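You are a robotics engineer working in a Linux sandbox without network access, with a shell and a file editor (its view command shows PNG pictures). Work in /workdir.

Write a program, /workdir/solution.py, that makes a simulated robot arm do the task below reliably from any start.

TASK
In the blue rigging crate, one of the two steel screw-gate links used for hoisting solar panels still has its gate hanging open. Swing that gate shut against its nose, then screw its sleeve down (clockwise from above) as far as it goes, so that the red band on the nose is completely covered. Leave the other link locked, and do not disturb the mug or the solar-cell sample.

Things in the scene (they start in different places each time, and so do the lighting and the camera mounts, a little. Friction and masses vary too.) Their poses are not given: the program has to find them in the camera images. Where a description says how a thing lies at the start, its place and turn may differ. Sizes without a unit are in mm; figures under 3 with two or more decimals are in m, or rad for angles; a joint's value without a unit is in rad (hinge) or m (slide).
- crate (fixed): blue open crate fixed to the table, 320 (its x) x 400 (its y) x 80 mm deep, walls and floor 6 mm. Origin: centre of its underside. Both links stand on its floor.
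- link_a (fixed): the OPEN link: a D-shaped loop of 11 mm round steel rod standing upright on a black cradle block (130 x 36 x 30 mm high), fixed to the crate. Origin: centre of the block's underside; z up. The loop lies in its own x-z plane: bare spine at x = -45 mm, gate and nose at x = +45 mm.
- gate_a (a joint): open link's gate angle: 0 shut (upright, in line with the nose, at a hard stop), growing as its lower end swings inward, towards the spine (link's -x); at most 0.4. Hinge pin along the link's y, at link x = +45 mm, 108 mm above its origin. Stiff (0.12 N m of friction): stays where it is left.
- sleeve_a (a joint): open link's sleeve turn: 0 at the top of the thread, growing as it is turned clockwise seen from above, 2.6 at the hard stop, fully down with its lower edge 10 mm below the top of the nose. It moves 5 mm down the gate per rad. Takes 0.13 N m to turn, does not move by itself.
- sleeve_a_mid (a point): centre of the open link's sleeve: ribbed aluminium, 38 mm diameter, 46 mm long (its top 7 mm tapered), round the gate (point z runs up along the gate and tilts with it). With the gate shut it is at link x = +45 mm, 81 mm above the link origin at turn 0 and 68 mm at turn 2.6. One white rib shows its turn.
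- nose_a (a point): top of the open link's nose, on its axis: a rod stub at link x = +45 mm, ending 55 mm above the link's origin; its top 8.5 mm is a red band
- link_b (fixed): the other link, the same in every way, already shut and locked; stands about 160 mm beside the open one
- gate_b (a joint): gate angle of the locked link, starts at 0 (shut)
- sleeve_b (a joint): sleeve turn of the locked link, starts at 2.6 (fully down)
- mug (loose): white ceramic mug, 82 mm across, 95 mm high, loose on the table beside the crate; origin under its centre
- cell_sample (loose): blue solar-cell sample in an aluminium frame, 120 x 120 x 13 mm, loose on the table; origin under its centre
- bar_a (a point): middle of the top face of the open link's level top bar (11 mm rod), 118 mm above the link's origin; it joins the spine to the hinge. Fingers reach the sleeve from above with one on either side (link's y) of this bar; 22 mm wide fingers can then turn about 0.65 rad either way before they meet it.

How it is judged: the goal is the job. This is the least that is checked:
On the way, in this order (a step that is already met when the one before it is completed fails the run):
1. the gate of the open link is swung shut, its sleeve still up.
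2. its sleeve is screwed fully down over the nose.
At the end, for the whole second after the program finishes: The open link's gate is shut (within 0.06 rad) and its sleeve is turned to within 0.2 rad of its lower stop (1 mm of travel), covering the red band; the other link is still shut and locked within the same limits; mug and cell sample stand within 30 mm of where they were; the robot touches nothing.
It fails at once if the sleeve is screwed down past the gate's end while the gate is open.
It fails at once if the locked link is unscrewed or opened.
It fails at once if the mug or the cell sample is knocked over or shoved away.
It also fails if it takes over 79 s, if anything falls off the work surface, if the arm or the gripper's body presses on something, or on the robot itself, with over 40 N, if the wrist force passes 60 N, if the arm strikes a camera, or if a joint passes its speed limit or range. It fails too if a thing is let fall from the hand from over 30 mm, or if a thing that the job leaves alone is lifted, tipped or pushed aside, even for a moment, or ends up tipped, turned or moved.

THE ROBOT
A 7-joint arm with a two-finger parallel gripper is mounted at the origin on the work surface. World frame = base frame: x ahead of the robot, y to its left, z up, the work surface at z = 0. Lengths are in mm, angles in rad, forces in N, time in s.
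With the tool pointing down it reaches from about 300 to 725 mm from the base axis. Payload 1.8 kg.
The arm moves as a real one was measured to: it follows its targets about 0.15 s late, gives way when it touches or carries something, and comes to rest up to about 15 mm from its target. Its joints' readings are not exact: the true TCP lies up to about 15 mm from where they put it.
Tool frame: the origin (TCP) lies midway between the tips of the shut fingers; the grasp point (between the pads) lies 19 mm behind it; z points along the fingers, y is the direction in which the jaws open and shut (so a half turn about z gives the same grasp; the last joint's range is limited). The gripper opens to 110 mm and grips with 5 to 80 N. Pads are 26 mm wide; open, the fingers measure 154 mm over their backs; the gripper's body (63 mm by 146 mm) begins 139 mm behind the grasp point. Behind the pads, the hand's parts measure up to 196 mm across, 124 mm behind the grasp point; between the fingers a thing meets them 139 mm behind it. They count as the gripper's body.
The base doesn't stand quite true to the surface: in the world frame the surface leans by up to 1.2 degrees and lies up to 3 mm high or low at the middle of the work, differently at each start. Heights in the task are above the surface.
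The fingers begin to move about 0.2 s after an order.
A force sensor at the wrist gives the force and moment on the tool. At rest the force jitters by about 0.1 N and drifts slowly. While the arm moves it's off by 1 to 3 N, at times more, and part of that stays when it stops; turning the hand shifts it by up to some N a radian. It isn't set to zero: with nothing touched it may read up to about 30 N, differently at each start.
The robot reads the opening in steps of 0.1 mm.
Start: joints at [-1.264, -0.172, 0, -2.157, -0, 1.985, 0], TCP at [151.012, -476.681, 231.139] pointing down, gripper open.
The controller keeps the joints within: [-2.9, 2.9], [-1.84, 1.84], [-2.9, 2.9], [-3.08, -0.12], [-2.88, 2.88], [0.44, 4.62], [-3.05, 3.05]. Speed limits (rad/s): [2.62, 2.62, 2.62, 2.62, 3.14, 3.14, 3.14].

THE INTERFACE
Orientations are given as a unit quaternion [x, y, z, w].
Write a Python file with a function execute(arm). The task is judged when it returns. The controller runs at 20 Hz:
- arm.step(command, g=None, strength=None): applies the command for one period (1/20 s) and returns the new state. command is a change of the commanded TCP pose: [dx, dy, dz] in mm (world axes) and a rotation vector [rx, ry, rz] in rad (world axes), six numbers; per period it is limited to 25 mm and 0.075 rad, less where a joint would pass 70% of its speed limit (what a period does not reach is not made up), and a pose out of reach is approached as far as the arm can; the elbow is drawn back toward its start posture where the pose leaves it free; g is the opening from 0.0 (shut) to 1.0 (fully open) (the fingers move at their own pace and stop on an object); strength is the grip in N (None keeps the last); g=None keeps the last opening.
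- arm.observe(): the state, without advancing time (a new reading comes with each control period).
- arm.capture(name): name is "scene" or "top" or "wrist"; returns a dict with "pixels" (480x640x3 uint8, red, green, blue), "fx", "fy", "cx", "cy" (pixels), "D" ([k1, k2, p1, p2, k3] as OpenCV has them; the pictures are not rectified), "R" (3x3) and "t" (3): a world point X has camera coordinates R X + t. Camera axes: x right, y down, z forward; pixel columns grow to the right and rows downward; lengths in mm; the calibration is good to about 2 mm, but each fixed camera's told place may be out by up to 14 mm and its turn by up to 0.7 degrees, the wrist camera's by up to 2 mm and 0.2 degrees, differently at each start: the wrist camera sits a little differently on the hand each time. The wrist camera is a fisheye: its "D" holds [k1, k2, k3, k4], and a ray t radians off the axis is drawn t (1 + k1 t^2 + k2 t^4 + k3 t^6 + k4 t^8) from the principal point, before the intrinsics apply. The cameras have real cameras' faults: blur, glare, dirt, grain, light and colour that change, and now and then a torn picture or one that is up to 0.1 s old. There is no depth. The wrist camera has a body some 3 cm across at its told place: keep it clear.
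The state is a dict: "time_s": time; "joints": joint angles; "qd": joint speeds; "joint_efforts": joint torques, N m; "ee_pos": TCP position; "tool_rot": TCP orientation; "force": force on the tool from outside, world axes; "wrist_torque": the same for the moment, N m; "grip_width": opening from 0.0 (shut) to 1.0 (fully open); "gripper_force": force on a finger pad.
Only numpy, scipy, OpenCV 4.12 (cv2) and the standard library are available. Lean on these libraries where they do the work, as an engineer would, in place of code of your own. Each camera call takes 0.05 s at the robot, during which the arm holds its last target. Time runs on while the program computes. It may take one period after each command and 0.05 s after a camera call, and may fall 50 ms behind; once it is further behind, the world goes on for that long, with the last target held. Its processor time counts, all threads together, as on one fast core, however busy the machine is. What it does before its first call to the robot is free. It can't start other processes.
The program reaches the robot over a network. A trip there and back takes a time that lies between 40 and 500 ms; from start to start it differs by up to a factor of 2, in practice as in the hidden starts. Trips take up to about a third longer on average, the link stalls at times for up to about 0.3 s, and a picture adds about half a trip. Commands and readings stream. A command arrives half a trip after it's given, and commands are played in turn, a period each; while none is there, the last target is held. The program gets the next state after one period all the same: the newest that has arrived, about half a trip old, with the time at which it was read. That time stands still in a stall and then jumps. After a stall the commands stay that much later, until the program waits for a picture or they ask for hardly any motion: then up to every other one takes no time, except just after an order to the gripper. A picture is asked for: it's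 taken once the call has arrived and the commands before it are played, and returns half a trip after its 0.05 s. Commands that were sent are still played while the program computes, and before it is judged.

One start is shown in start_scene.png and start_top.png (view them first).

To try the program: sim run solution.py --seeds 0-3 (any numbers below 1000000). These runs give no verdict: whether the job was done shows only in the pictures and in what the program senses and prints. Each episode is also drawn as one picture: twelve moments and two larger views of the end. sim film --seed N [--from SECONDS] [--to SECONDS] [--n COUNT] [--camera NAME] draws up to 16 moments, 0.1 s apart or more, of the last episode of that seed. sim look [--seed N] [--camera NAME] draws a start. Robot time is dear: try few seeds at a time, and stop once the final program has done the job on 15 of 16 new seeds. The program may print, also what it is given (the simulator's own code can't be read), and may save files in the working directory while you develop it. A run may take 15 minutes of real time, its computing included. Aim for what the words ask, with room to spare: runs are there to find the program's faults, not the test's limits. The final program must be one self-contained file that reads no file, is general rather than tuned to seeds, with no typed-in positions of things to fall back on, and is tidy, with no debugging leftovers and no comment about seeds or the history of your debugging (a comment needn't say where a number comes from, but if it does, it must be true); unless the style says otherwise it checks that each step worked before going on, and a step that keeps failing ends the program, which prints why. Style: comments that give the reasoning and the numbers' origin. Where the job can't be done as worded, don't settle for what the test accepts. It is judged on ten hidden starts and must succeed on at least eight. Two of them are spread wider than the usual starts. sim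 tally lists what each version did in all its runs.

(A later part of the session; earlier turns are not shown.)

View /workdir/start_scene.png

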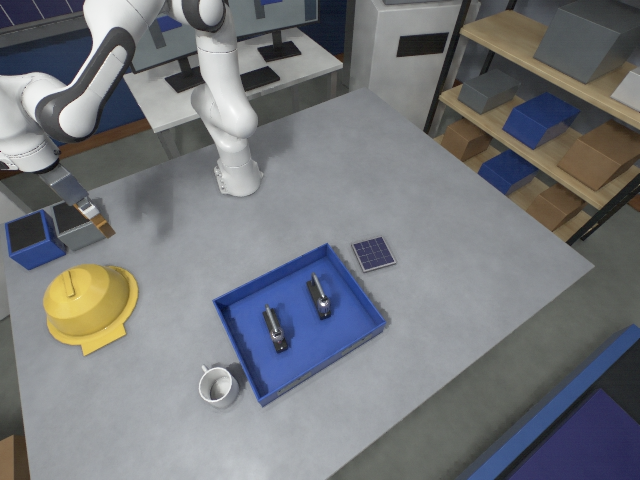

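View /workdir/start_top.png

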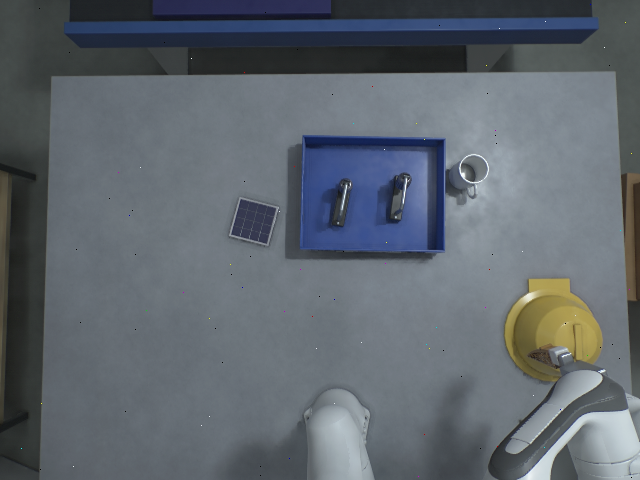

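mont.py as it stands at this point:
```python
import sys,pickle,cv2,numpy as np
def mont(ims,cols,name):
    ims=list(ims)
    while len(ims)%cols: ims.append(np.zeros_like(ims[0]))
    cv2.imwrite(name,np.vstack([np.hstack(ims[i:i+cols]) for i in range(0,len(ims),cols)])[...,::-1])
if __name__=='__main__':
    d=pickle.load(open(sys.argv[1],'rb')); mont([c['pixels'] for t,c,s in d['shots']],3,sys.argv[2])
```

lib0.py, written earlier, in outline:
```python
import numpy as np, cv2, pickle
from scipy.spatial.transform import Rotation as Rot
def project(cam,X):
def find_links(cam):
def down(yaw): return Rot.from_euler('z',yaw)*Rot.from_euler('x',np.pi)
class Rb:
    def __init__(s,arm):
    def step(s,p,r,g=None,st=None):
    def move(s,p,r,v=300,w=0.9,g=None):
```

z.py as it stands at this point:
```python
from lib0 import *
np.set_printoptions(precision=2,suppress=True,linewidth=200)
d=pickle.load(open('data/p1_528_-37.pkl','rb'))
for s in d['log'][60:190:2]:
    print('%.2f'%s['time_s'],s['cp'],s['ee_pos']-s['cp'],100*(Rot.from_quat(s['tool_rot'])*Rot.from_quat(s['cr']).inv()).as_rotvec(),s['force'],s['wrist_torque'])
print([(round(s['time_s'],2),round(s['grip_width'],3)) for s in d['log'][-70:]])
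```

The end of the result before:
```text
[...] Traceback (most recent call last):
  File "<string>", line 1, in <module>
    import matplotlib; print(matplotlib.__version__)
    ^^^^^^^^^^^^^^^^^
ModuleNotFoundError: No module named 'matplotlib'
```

```bash
cd /workdir; cat > vis.py <<'E'
import cv2
import numpy as np
from scipy.optimize import least_squares
from scipy.spatial.transform import Rotation as Rot

# ---------------------------------------------------------------- the link
# Link frame, mm. From the task's description unless marked "pictures" (read off wrist pictures).
FLOOR = 6.0                                 # the crate's floor, on which the links stand
BLOCK = np.array([65.0, 18.0, 30.0])        # cradle: half length, half width, height
ROD_R = 5.5
BAR_Z = 118.0 - ROD_R
HINGE = np.array([45.0, 0.0, 108.0])
KNUCKLE_R, KNUCKLE_HALF = 7.5, 9.0          # the hinge's barrel (pictures)
SLEEVE_R = 19.0
SLEEVE_SPAN = (11.0, 50.0)                  # its straight part, down from the hinge, at turn 0
PITCH = 5.0                                 # mm per rad
FULL_TURN = 2.6
RED_BAND = np.array([45.0, 0.0, 55.0 - 8.5 / 2])
X, Y, Z = np.eye(3)


def unit(v):
    return v / np.linalg.norm(v, axis=-1, keepdims=True)


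class Link:
    """A link's pose in the frame of the arm's readings, with its gate angle and sleeve drop."""

    def __init__(self, pos, rot, gate=0.0, drop=0.0):
        self.pos, self.rot, self.gate, self.drop = np.asarray(pos, float), rot, gate, drop

    def to_world(self, points):
        return self.rot.apply(points) + self.pos

    def to_local(self, points):
        return self.rot.inv().apply(points - self.pos)

    def moved(self, shift=(0, 0, 0), turn=(0, 0, 0)):
        """A copy, shifted and turned along its own axes."""
        return Link(self.to_world(np.asarray(shift, float)), self.rot * Rot.from_rotvec(turn),
                    self.gate, self.drop)


def sleeve_ends(gate, drop):
    down = np.array([-np.sin(gate), 0.0, -np.cos(gate)])
    return [HINGE + (d + drop) * down for d in SLEEVE_SPAN]


def line_edge(a, b, spacing=3.0):
    """Points along a straight edge, each with the edge's direction: rows of six."""
    n = max(2, int(np.linalg.norm(b - a) / spacing))
    return np.hstack([np.linspace(a, b, n), np.tile(unit(b - a), (n, 1))])


def rod_edges(a, b, radius, eye, spacing=3.0):
    """The two outlines of a cylinder as seen from eye."""
    side = radius * unit(np.cross(b - a, eye - a))
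    return np.vstack([line_edge(a + s, b + s, spacing) for s in (side, -side)])


def rim_edge(centre, axis, radius, eye, near):
    """The half of a cylinder's rim that is nearer to, or farther from, eye."""
    side = unit(np.cross(axis, eye - centre))
    out = np.cross(side, axis) * (1 if near else -1)
    angle = np.linspace(0.15, np.pi - 0.15, int(1.3 * radius))[:, None]
    return np.hstack([centre + radius * (np.cos(angle) * side + np.sin(angle) * out),
                      -np.sin(angle) * side + np.cos(angle) * out])


def hidden(points, eye, a, b, radius):
    """Which points lie behind the cylinder from a to b? Tested every 3 mm along the line of sight."""
    along = points[:, None] + unit(eye - points)[:, None] * np.arange(2.0, 130.0, 3.0)[:, None] - a
    length = np.linalg.norm(b - a)
    t = along @ ((b - a) / length)
    return ((t > 0) & (t < length) & ((along ** 2).sum(-1) - t ** 2 < radius ** 2)).any(1)


BAR = (np.array([-36.0, 0, BAR_Z]), np.array([36.0, 0, BAR_Z]))
SPINE = (np.array([-45.0, 0, 34.0]), np.array([-45.0, 0, 100.0]))
KNUCKLE = (HINGE - KNUCKLE_HALF * Y, HINGE + KNUCKLE_HALF * Y)


def frame_edges(eye):
    """Visible edges of the parts that don't move: block, spine, top bar and hinge barrel."""
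    hx, hy, hz = BLOCK
    corners = np.array([[hx, hy, 0], [-hx, hy, 0], [-hx, -hy, 0], [hx, -hy, 0]])
    facing = [eye[1] > hy, eye[0] < -hx, eye[1] < -hy, eye[0] > hx]
    block = []
    for i in range(4):
        a, b = corners[i], corners[(i + 1) % 4]
        lift, trim = (0 if facing[i] else hz) * Z, 3 * unit(b - a)
        block.append(line_edge(a + lift + trim, b + lift - trim, 3.0 if i % 2 == 0 else 1.5))
        if facing[i] != facing[i - 1]:
            block.append(line_edge(a + 3 * Z, a + (hz - 3) * Z))
    low = np.vstack(block + [rod_edges(*SPINE, ROD_R, eye, 5.0)])
    # The sleeve may be anywhere in its range, so whatever it could hide is left out.
    for gate in (0.0, 0.35):
        low = low[~hidden(low[:, :3], eye, HINGE, sleeve_ends(gate, 13.0 * (gate == 0))[1], SLEEVE_R + 1)]
    low = low[~hidden(low[:, :3], eye, BAR[0] - 14 * X, BAR[1], ROD_R + 1.5)]
    low = low[~hidden(low[:, :3], eye, SPINE[0], SPINE[1] + 14 * Z, ROD_R - 0.5)]
    return np.vstack([low, rod_edges(*BAR, ROD_R, eye), rod_edges(*KNUCKLE, KNUCKLE_R, eye, 2.0)])


def sleeve_edges(eye, gate, drop):
    top, bottom = sleeve_ends(gate, drop)
    up = unit(top - bottom)
    return np.vstack([rod_edges(top, bottom, SLEEVE_R, eye),
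                      rim_edge(bottom, up, SLEEVE_R, eye, near=True),
                      rim_edge(top, up, SLEEVE_R, eye, near=False)])


# ---------------------------------------------------------------- pictures
class View:
    """One picture with its camera model."""

    def __init__(self, shot):
        self.R, self.t, self.D = (np.asarray(shot[k], float) for k in ("R", "t", "D"))
        self.K = np.array([[shot["fx"], 0, shot["cx"]], [0, shot["fy"], shot["cy"]], [0, 0, 1]])
        self.eye = -self.R.T @ self.t
        self.rgb = cv2.medianBlur(shot["pixels"], 3).astype(np.float32)     # drops the hot pixels
        # Steel and the black block differ from the floor in colour, shadows only in brightness,
        # so edges are sought in log colour ratios, with the brightness weighted down.
        r, g, b = cv2.split(np.log(cv2.GaussianBlur(self.rgb, (0, 0), 0.7) + 12))
        channels = cv2.merge([b - (r + g) / 2, 0.5 * g])
        self.gradient = np.dstack([cv2.Sobel(channels, -1, *d, scale=1 / 8) for d in ((1, 0), (0, 1))])

    def project(self, points):
        local = (points @ self.R.T + self.t).reshape(-1, 1, 3)
        model = cv2.fisheye if len(self.D) == 4 else cv2
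        pixels = model.projectPoints(local, np.zeros(3), np.zeros(3), self.K, self.D)[0]
        return pixels.reshape(points.shape[:-1] + (2,))

    @staticmethod
    def sample(image, pixels):
        return cv2.remap(image, pixels.astype(np.float32), None, cv2.INTER_LINEAR)

    def draw(self, link, edges):
        """Pixels and unit normals of a link's edge points."""
        pixels = self.project(link.to_world(edges[:, :3]))
        along = unit(self.project(link.to_world(edges[:, :3] + edges[:, 3:])) - pixels)
        return pixels, along[:, ::-1] * [1, -1]

    def contrast(self, pixels, normals):
        """Edge strength across each normal, less that along it; pixels is (points, trials, 2)."""
        g = self.sample(self.gradient, pixels)
        nx, ny = normals[:, 0, None, None], normals[:, 1, None, None]
        across = np.linalg.norm(g[..., :2] * nx + g[..., 2:] * ny, axis=-1)
        along = np.linalg.norm(g[..., :2] * ny - g[..., 2:] * nx, axis=-1)
        return np.maximum(across - along, 0)

    def score(self, pixels, normals):
        """Mean edge strength for each trial, saturated so that a few strong edges can't win alone."""
        return np.tanh(self.contrast(pixels, normals) / 0.06).mean(0)


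def search_link(view, link, reach, turns):
    """Coarse match: slide the link's outline over the picture, reach pixels each way, at some yaws."""
    steps = np.arange(-reach, reach + 1, 2.0)
    shifts = np.stack(np.meshgrid(steps, steps), -1).reshape(-1, 2)
    edges = frame_edges(link.to_local(view.eye))[::2]
    best = (-1.0, None, None)
    for turn in turns:
        trial = link.moved(turn=turn * Z)
        pixels, normals = view.draw(trial, edges)
        scores = view.score(pixels[:, None] + shifts, normals)
        if scores.max() > best[0]:
            best = (scores.max(), trial, shifts[scores.argmax()])
    _, link, shift = best
    centre, *ends = view.project(link.to_world(60 * Z + np.array([0 * X, X, Y])))
    return link.moved(shift=[*np.linalg.solve((ends - centre).T, shift), 0])


def refine_link(view, link):
    """Fit the pose to the nearest edges. Returns it with the share of the outline that found one."""
    start = link
    sigma = np.array([10, 10, 6, 0.015, 0.015, 0.2])    # how far the pose may plausibly be out
    x = np.zeros(6)
    for reach in (6.0, 4.0, 3.0, 2.0):
        edges = frame_edges(link.to_local(view.eye))
        pixels, normals = view.draw(link, edges)
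        offsets = np.arange(-reach, reach + 0.1, 0.25)
        strength = view.contrast(pixels[:, None] + offsets[:, None] * normals[:, None], normals)
        peak = strength.argmax(1)
        good = (strength.max(1) > 0.02) & (peak > 0) & (peak < len(offsets) - 1)
        found = pixels + offsets[peak, None] * normals

        def misfit(x):
            drawn = view.project(start.moved(x[:3], x[3:]).to_world(edges[good, :3]))
            miss = ((drawn - found[good]) * normals[good]).sum(1)
            # Neighbouring points share their errors, hence the heavy weight on the prior.
            return np.concatenate([miss, np.tile(x / sigma / 2, 16)])

        x = least_squares(misfit, x, x_scale=sigma, loss="cauchy", f_scale=0.8, max_nfev=8).x
        link = start.moved(x[:3], x[3:])
    return link, np.mean(good & (np.abs(offsets[peak]) < 1.3))


def sleeve_scores(view, link, states):
    eye = link.to_local(view.eye)
    scores = []
    for gate, drop in states:
        pixels, normals = view.draw(link, sleeve_edges(eye, gate, drop))
        scores.append(view.score(pixels[:, None], normals)[0])
    return np.array(scores)


def redness(view, link):
    """How red the reddest spot at the nose is: the log ratio of red to green, against the spot's surroundings."""
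    centre = view.project(link.to_world(RED_BAND[None]))[0]
    patch = cv2.blur(cv2.getRectSubPix(view.rgb, (21, 21), tuple(centre)), (3, 3)) + 12
    ratio = np.log(patch[..., 0] / np.maximum(patch[..., 1], 0.8 * patch[..., 2]))
    return ratio.max()
E
cat > tv.py <<'E'
from vis import *
import pickle,time,glob
from mont import mont
np.set_printoptions(precision=3,suppress=True,linewidth=200)
def overlay(c,v,l,sl=True):
    u=v.project(l.to_world(np.array([[0,0,65.]])))[0].round()
    im=cv2.resize(cv2.getRectSubPix(c['pixels'],(161,201),tuple(u)),None,fx=3,fy=3,interpolation=cv2.INTER_CUBIC)
    eye=l.to_local(v.eye)
    for e,col in ((frame_edges(eye),(0,255,0)),(sleeve_edges(eye,l.gate,l.drop),(255,255,0))):
        for p in v.draw(l,e)[0]: cv2.circle(im,tuple(((p-u+[80,100])*3+1).round().astype(int)),1,col,-1)
    return im
if __name__=='__main__':
  ims=[]
  for f in ['data/p1_528_-37.pkl','data/p1_520_-183.pkl']:
    d=pickle.load(open(f,'rb'))
    for k,i in [(0,0),(1,0),(2,0),(7,0),(0,1),(3,1),(4,1),(7,1)]:
        c=d['shots'][k][1]; t=time.process_time(); v=View(c); l=Link([*d['L'][i,:2],6],Rot.from_euler('z',d['L'][i,2]))
        l=search_link(v,l,50,np.arange(-.2,.21,.05)); t1=time.process_time(); l,q=refine_link(v,l); t2=time.process_time()
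        st=[(g,0) for g in np.arange(0.02,.41,.02)]+[(0,dd) for dd in np.arange(0,14.1,1)]
        sc=sleeve_scores(v,l,st); l.gate,l.drop=st[sc.argmax()]
        print(d['shots'][k][0],i,l.pos,l.rot.as_euler('ZYX'),l.to_world(HINGE),'q%.2f g%.2f d%.1f sc%.2f red %.2f'%(q,l.gate,l.drop,sc.max(),redness(v,l)),np.array([t1-t,t2-t1,time.process_time()-t2]))
        if k in(1,2,3,4): ims.append(overlay(c,v,l))
  mont(ims,4,'a.png')
E
python3 tv.py
```

View /workdir/a.png

```text
mid 0 [546.841 -73.079   2.196] [ 0.377 -0.002  0.003] [588.594 -56.944 110.295] q0.57 g0.22 d0.0 sc0.40 red -0.01 [0.175 0.022 0.009]
over0 0 [542.312 -68.457  -2.828] [ 0.387 -0.009 -0.004] [582.916 -51.504 105.583] q0.66 g0.22 d0.0 sc0.47 red -0.09 [0.179 0.024 0.009]
side0 0 [554.117 -68.699   4.393] [0.376 0.    0.001] [595.998 -52.221 112.391] q0.64 g0.30 d0.0 sc0.61 red 0.29 [0.179 0.026 0.009]
g0 0 [548.012 -68.827   5.753] [ 0.38  -0.009  0.008] [589.239 -53.261 114.137] q0.54 g0.26 d0.0 sc0.44 red 0.11 [0.164 0.022 0.009]
mid 1 [465.272  78.179   2.372] [0.442 0.009 0.011] [507.304  96.807 109.96 ] q0.59 g0.30 d0.0 sc0.41 red -0.05 [0.176 0.024 0.009]
over1 1 [465.649  77.539  -0.979] [ 0.457  0.013 -0.006] [506.966  98.574 106.443] q0.71 g0.00 d14.0 sc0.41 red -0.01 [0.151 0.023 0.009]
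side1 1 [460.387  76.676   4.019] [ 0.477  0.02  -0.023] [501.106 100.507 111.085] q0.60 g0.00 d14.0 sc0.59 red -0.06 [0.2   0.025 0.009]
g0 1 [444.633  78.879  10.89 ] [ 0.456  0.    -0.011] [484.52   99.769 118.879] q0.24 g0.00 d11.0 sc0.08 red -0.01 [0.157 0.023 0.009]
mid 0 [ 512.89  -200.98     2.639] [-0.928 -0.015 -0.013] [ 540.006 -234.848  111.298] q0.65 g0.26 d0.0 sc0.49 red 0.01 [0.149 0.022 0.009]
over0 0 [ 509.358 -194.513   -9.426] [-0.925  0.003 -0.005] [ 537.062 -230.364   98.445] q0.69 g0.24 d0.0 sc0.31 red 0.01 [0.178 0.023 0.009]
side0 0 [ 511.931 -202.94     2.334] [-0.927 -0.024  0.006] [ 536.814 -237.223  111.396] q0.64 g0.26 d0.0 sc0.47 red 0.24 [0.182 0.024 0.009]
g0 0 [ 513.214 -198.411    1.344] [-0.925 -0.016  0.029] [ 536.773 -234.834  110.005] q0.57 g0.26 d0.0 sc0.30 red 0.01 [0.184 0.023 0.009]
mid 1 [629.24  -79.09    0.268] [-0.879 -0.014  0.03 ] [ 654.484 -114.705  108.819] q0.48 g0.28 d0.0 sc0.34 red 0.01 [0.147 0.024 0.009]
over1 1 [620.229 -75.634 -10.487] [-0.869  0.003 -0.007] [ 650.069 -109.813   97.357] q0.75 g0.30 d0.0 sc0.35 red 0.02 [0.151 0.022 0.009]
side1 1 [620.689 -75.825   2.171] [-0.862 -0.002 -0.047] [ 653.731 -106.538  110.124] q0.61 g0.00 d9.0 sc0.48 red 0.00 [0.176 0.025 0.009]
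g0 1 [629.996 -74.419  -0.24 ] [-0.871 -0.01   0.037] [ 655.263 -110.603  108.117] q0.62 g0.00 d14.0 sc0.34 red -0.00 [0.149 0.025 0.009]
```

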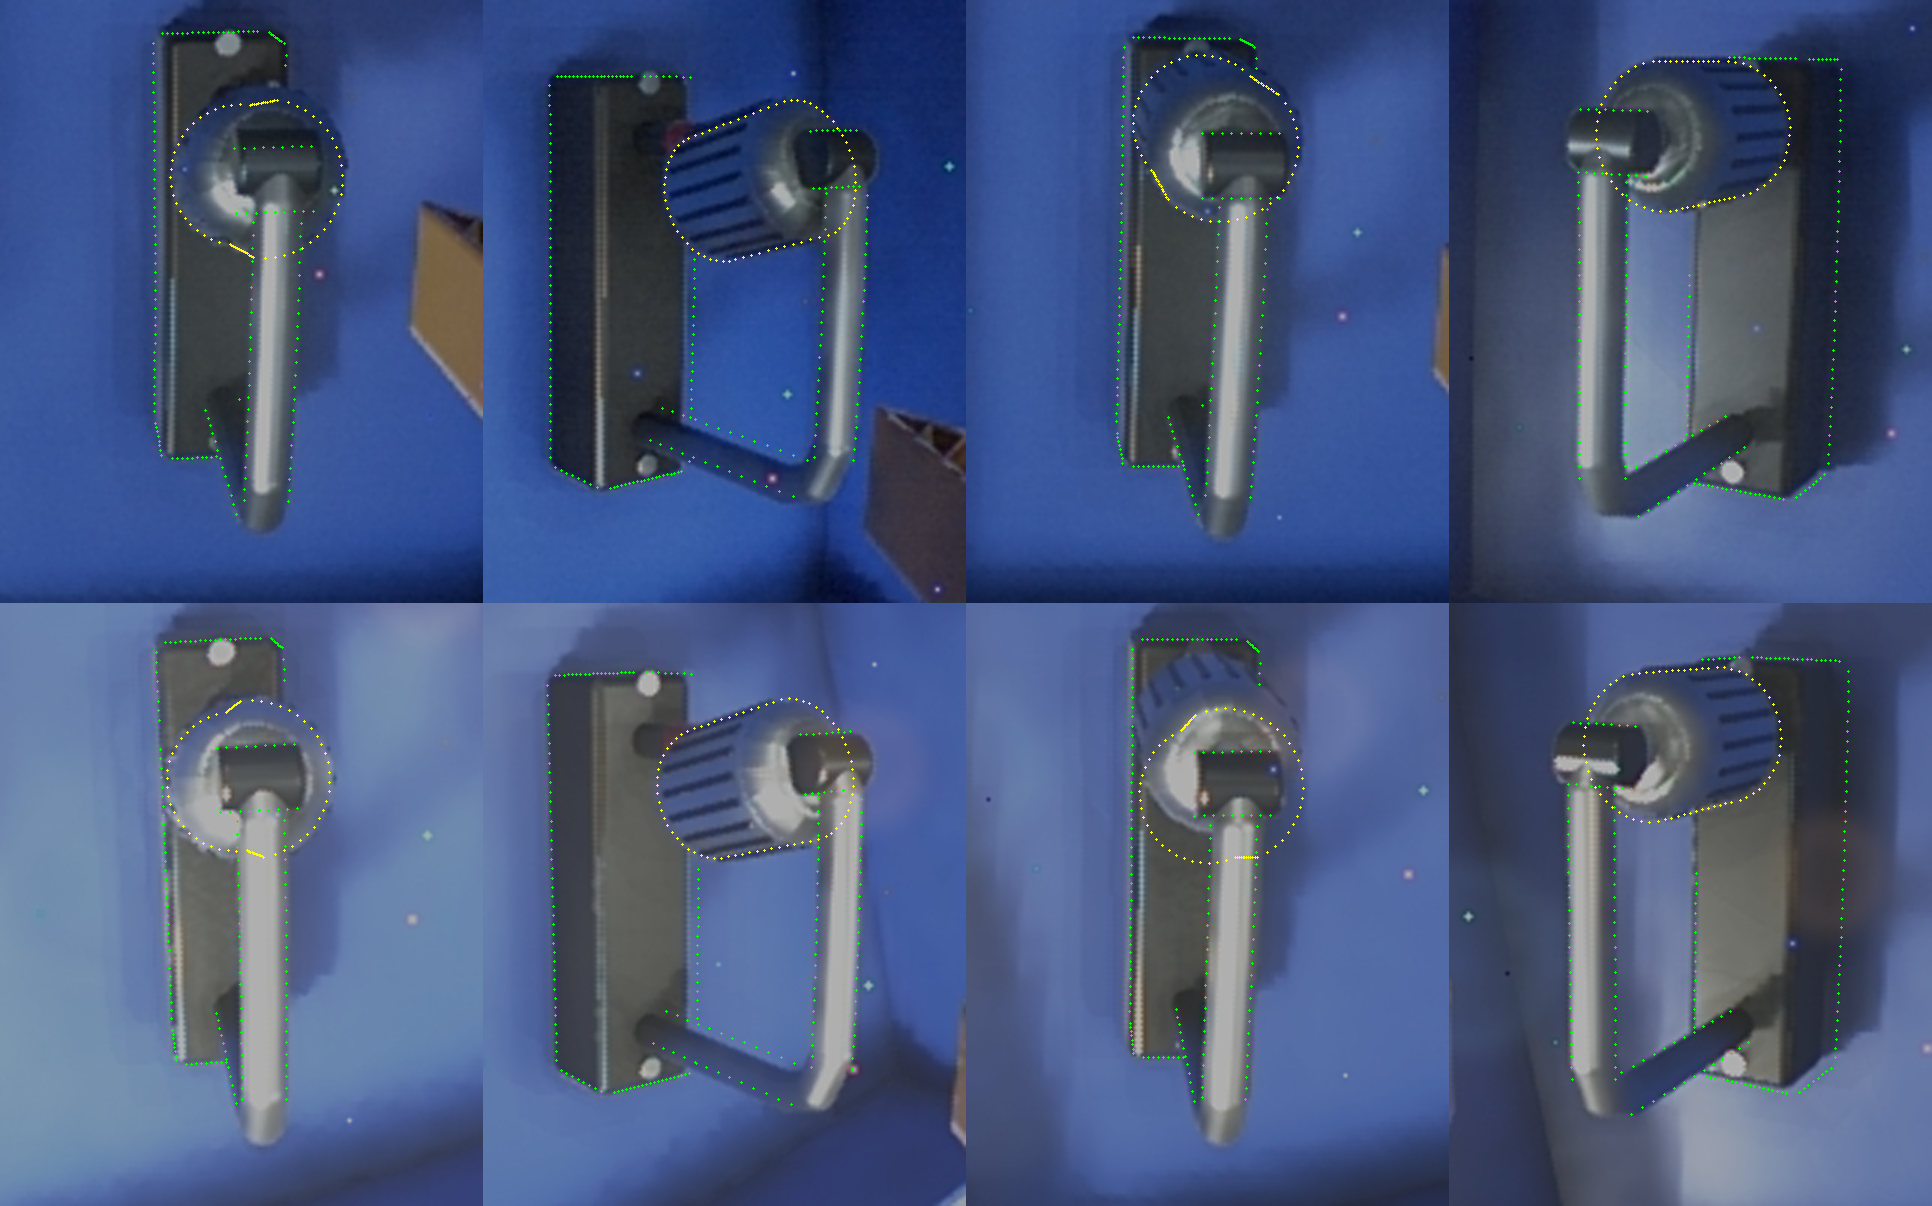

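```bash
cd /workdir; cat > z.py <<'E'
from lib0 import *; from mont import mont
ims=[]
for f,k,uv in [('data/p1_528_-37.pkl',2,(405,215)),('data/p1_520_-183.pkl',2,(375,220)),('data/p1_520_-183.pkl',1,(365,270))]:
    d=pickle.load(open(f,'rb'))
    c=d['shots'][k][1]
    im=cv2.getRectSubPix(c['pixels'],(121 if k==2 else 81,181),uv); im=(255*(im/im.max())**0.7).astype('u1'); ims.append(cv2.resize(im,None,fx=6,fy=6,interpolation=cv2.INTER_LANCZOS4))
cv2.imwrite('a.png',np.hstack(ims)[...,::-1])
E
python3 z.py
```

View /workdir/a.png

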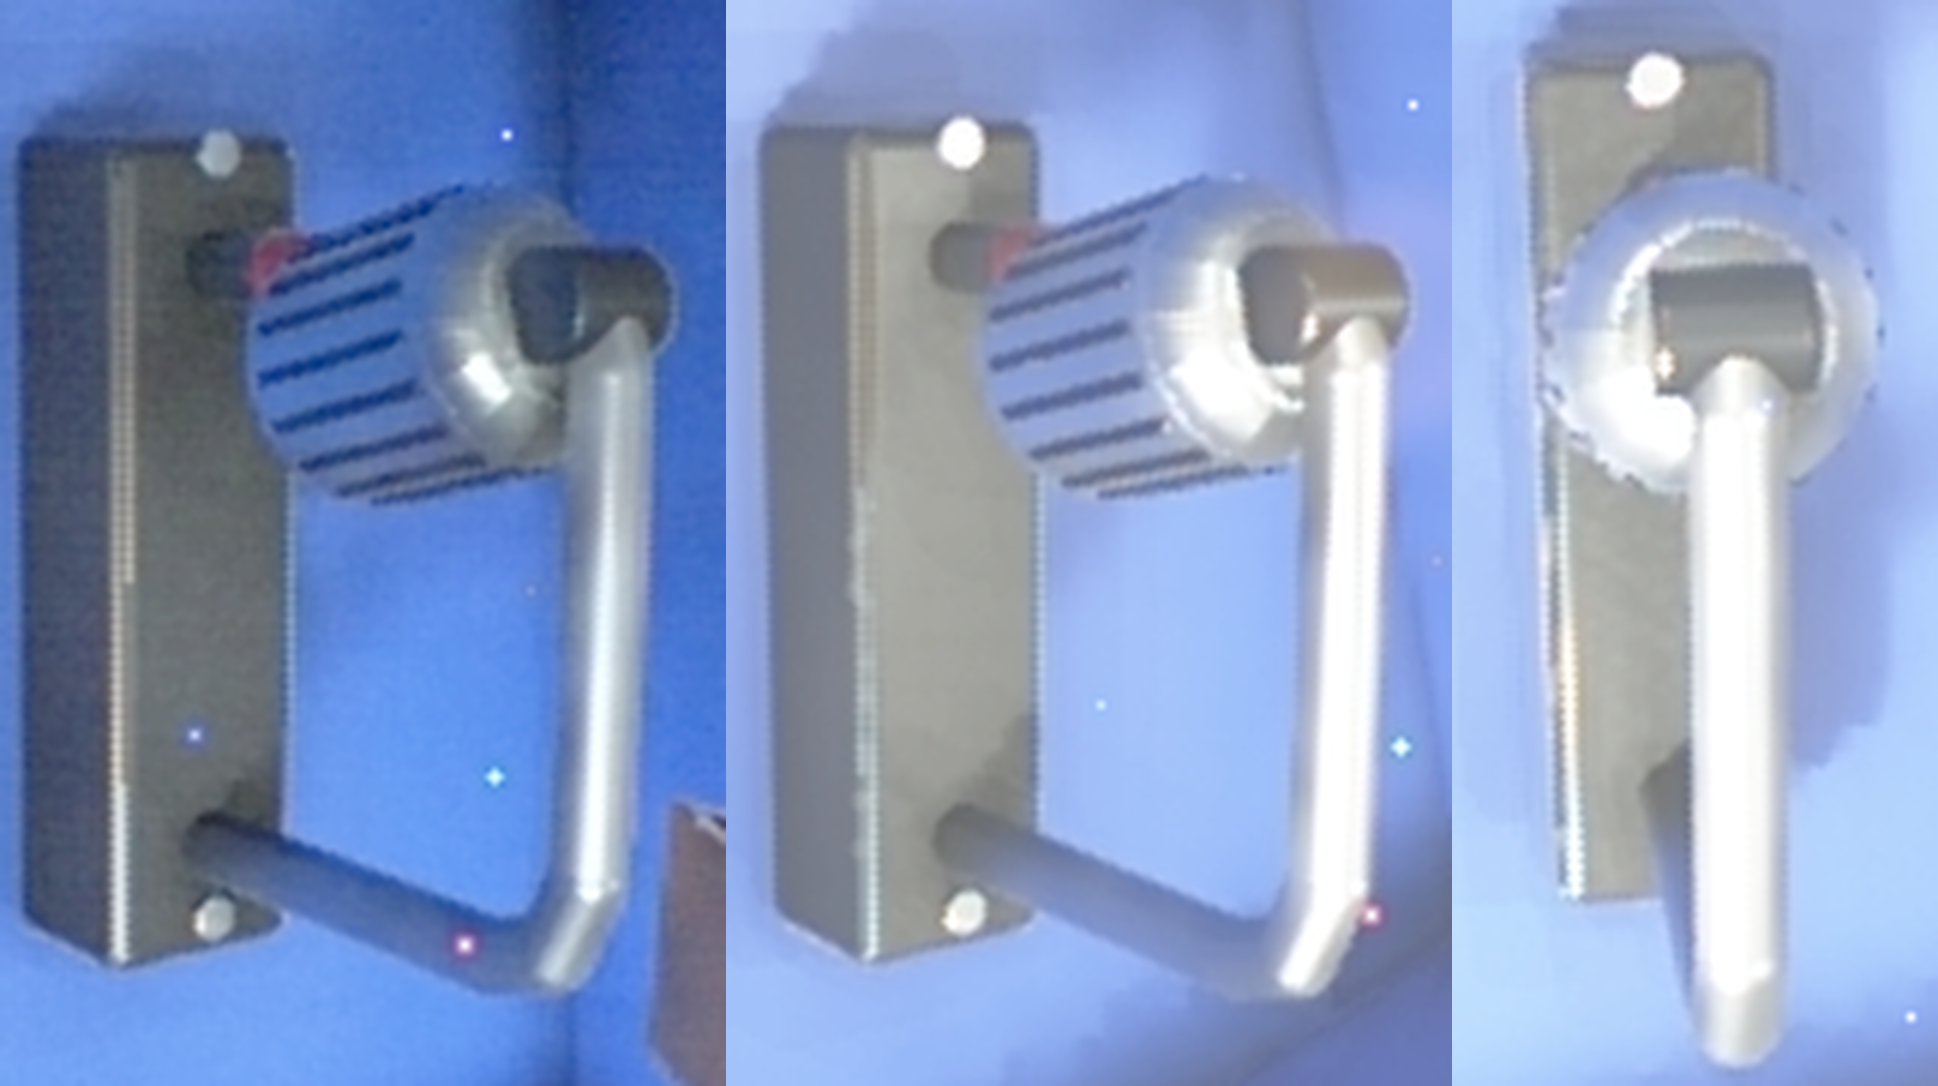

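```bash
cd /workdir; python3 - <<'E'
s=open('vis.py').read()
a=s.index('BAR = ('); b=s.index('def sleeve_edges')
s=s[:a]+'''def rounded_block_edges(eye):
    """Outline of the block: that of thin rods along the edges of a box smaller by the rounding."""
    hx, hy, hz = BLOCK - BLOCK_ROUNDING
    corners = np.array([[hx, hy, 0], [-hx, hy, 0], [-hx, -hy, 0], [hx, -hy, 0]])
    facing = [eye[1] > hy, eye[0] < -hx, eye[1] < -hy, eye[0] > hx]
    rods = []
    for i in range(4):
        a, b = corners[i], corners[(i + 1) % 4]
        lift = (BLOCK_ROUNDING if facing[i] else hz) * Z
        rods.append((a + lift, b + lift, 1.2 if i % 2 else 3.0))
        if facing[i] != facing[i - 1]:
            rods.append((a + BLOCK_ROUNDING * Z, a + hz * Z, 3.0))
    edges = []
    for a, b, spacing in rods:
        side = BLOCK_ROUNDING * unit(np.cross(b - a, eye - a))
        side *= np.sign(side @ (a - BLOCK[2] / 2 * Z))
        edges.append(line_edge(a + side, b + side, spacing))
    return np.vstack(edges)


def frame_edges(eye):
    """Visible edges of the parts that don't move: block, spine, top bar and hinge barrel."""
    low = np.vstack([rounded_block_edges(eye), rod_edges(*SPINE, ROD_R, eye, 5.0)])
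    # The sleeve may be anywhere in its range, so whatever it could hide is left out.
    for gate, drop in ((0.0, FULL_TURN * PITCH), (0.35, 0.0)):
        low = low[~hidden(low[:, :3], eye, HINGE, sleeve_ends(gate, drop)[1], SLEEVE_R + 1)]
    low = low[~hidden(low[:, :3], eye, BAR[0] - 16 * X, BAR[1], ROD_R + 1)]
    low = low[~hidden(low[:, :3], eye, SPINE[0], SPINE[1] + 10 * Z, ROD_R - 0.5)]
    # The loop's corner shows as the end of a ball round the top of the spine.
    sight = unit(eye - SPINE[1])
    side = unit(np.cross(sight, -X))
    out = np.cross(side, sight)
    angle = np.linspace(-0.7, 0.7, 10)[:, None]
    corner = np.hstack([SPINE[1] + ROD_R * (np.cos(angle) * out + np.sin(angle) * side),
                        np.cos(angle) * side - np.sin(angle) * out])
    return np.vstack([low, corner, rod_edges(*BAR, ROD_R, eye), rod_edges(*KNUCKLE, KNUCKLE_R, eye, 1.5)])


'''+s[b:]
s=s.replace('''X, Y, Z = np.eye(3)
''','''X, Y, Z = np.eye(3)
BLOCK_ROUNDING = 3.0
BAR = (np.array([-35.0, 0, BAR_Z]), np.array([35.0, 0, BAR_Z]))
SPINE = (np.array([-45.0, 0, 34.0]), np.array([-45.0, 0, 102.0]))
KNUCKLE = (HINGE - KNUCKLE_HALF * Y, HINGE + KNUCKLE_HALF * Y)
''')
s=s.replace('''        r, g, b = cv2.split(np.log(cv2.GaussianBlur(self.rgb, (0, 0), 0.7) + 12))
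        channels = cv2.merge([b - (r + g) / 2, 0.5 * g])
''','''        r, g, b = cv2.split(cv2.GaussianBlur(self.rgb, (0, 0), 0.7))
        level = cv2.blur(b, (61, 61)) + 10
        channels = cv2.merge([(b - (r + g) / 2) / level, 0.6 * g / level])
''')
s=s.replace('/ 0.06','/ 0.04').replace('> 0.02)','> 0.012)')
open('vis.py','w').write(s)
E
python3 tv.py
```

View /workdir/a.png

```text
mid 0 [547.026 -70.207   8.865] [ 0.376  0.013 -0.043] [588.449 -48.898 116.192] q0.71 g0.28 d0.0 sc0.59 red -0.03 [0.22  0.025 0.009]
over0 0 [544.091 -68.917   3.626] [ 0.359  0.02  -0.007] [587.99  -51.575 110.683] q0.70 g0.16 d0.0 sc0.42 red -0.10 [0.217 0.026 0.009]
side0 0 [552.762 -64.956   7.799] [ 0.371  0.002 -0.002] [594.784 -48.379 115.726] q0.86 g0.30 d0.0 sc0.64 red 0.29 [0.219 0.025 0.009]
g0 0 [547.165 -67.136   8.242] [ 0.374  0.011 -0.014] [589.674 -48.905 115.711] q0.81 g0.28 d0.0 sc0.71 red 0.15 [0.187 0.027 0.009]
mid 1 [466.176  75.865   3.729] [ 0.456  0.013 -0.006] [507.557  96.9   111.126] q0.77 g0.02 d0.0 sc0.44 red -0.05 [0.177 0.026 0.009]
over1 1 [466.639  76.738   3.711] [ 0.441  0.015 -0.007] [508.446  97.267 111.04 ] q0.72 g0.00 d14.0 sc0.30 red -0.01 [0.184 0.028 0.009]
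side1 1 [459.793  76.705   4.866] [ 0.468  0.026 -0.015] [501.736  99.768 111.627] q0.72 g0.00 d13.0 sc0.68 red -0.06 [0.206 0.027 0.009]
g0 1 [465.498  79.843   1.166] [0.457 0.009 0.001] [506.811 100.108 108.737] q0.66 g0.00 d9.0 sc0.57 red -0.07 [0.177 0.023 0.009]
mid 0 [ 514.475 -199.954    6.874] [-0.938 -0.017  0.022] [ 538.072 -236.187  115.591] q0.65 g0.26 d0.0 sc0.38 red 0.01 [0.178 0.023 0.009]
over0 0 [ 511.249 -195.868    0.205] [-0.927  0.002 -0.007] [ 539.019 -231.541  108.119] q0.74 g0.24 d0.0 sc0.50 red 0.01 [0.163 0.026 0.009]
side0 0 [ 515.07  -200.905    5.522] [-0.934 -0.024  0.008] [ 539.6   -235.433  114.587] q0.81 g0.26 d0.0 sc0.57 red 0.24 [0.195 0.024 0.009]
g0 0 [ 514.378 -197.275    3.737] [-0.924 -0.013 -0.007] [ 541.265 -231.567  112.32 ] q0.77 g0.26 d0.0 sc0.59 red 0.00 [0.182 0.024 0.009]
mid 1 [627.351 -80.667   1.778] [-0.871 -0.011  0.012] [ 654.603 -115.     110.256] q0.66 g0.00 d14.0 sc0.45 red 0.01 [0.165 0.026 0.009]
over1 1 [622.471 -76.876   1.841] [-0.869  0.008 -0.01 ] [ 652.918 -111.204  109.468] q0.68 g0.00 d14.0 sc0.47 red 0.02 [0.177 0.027 0.009]
side1 1 [623.741 -73.011   3.456] [-0.851  0.001  0.001] [ 653.409 -106.956  111.422] q0.66 g0.00 d13.0 sc0.63 red 0.00 [0.199 0.025 0.009]
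g0 1 [628.044 -76.429   2.356] [-0.862 -0.008  0.017] [ 655.336 -111.098  110.717] q0.71 g0.00 d14.0 sc0.48 red 0.01 [0.174 0.024 0.009]
```

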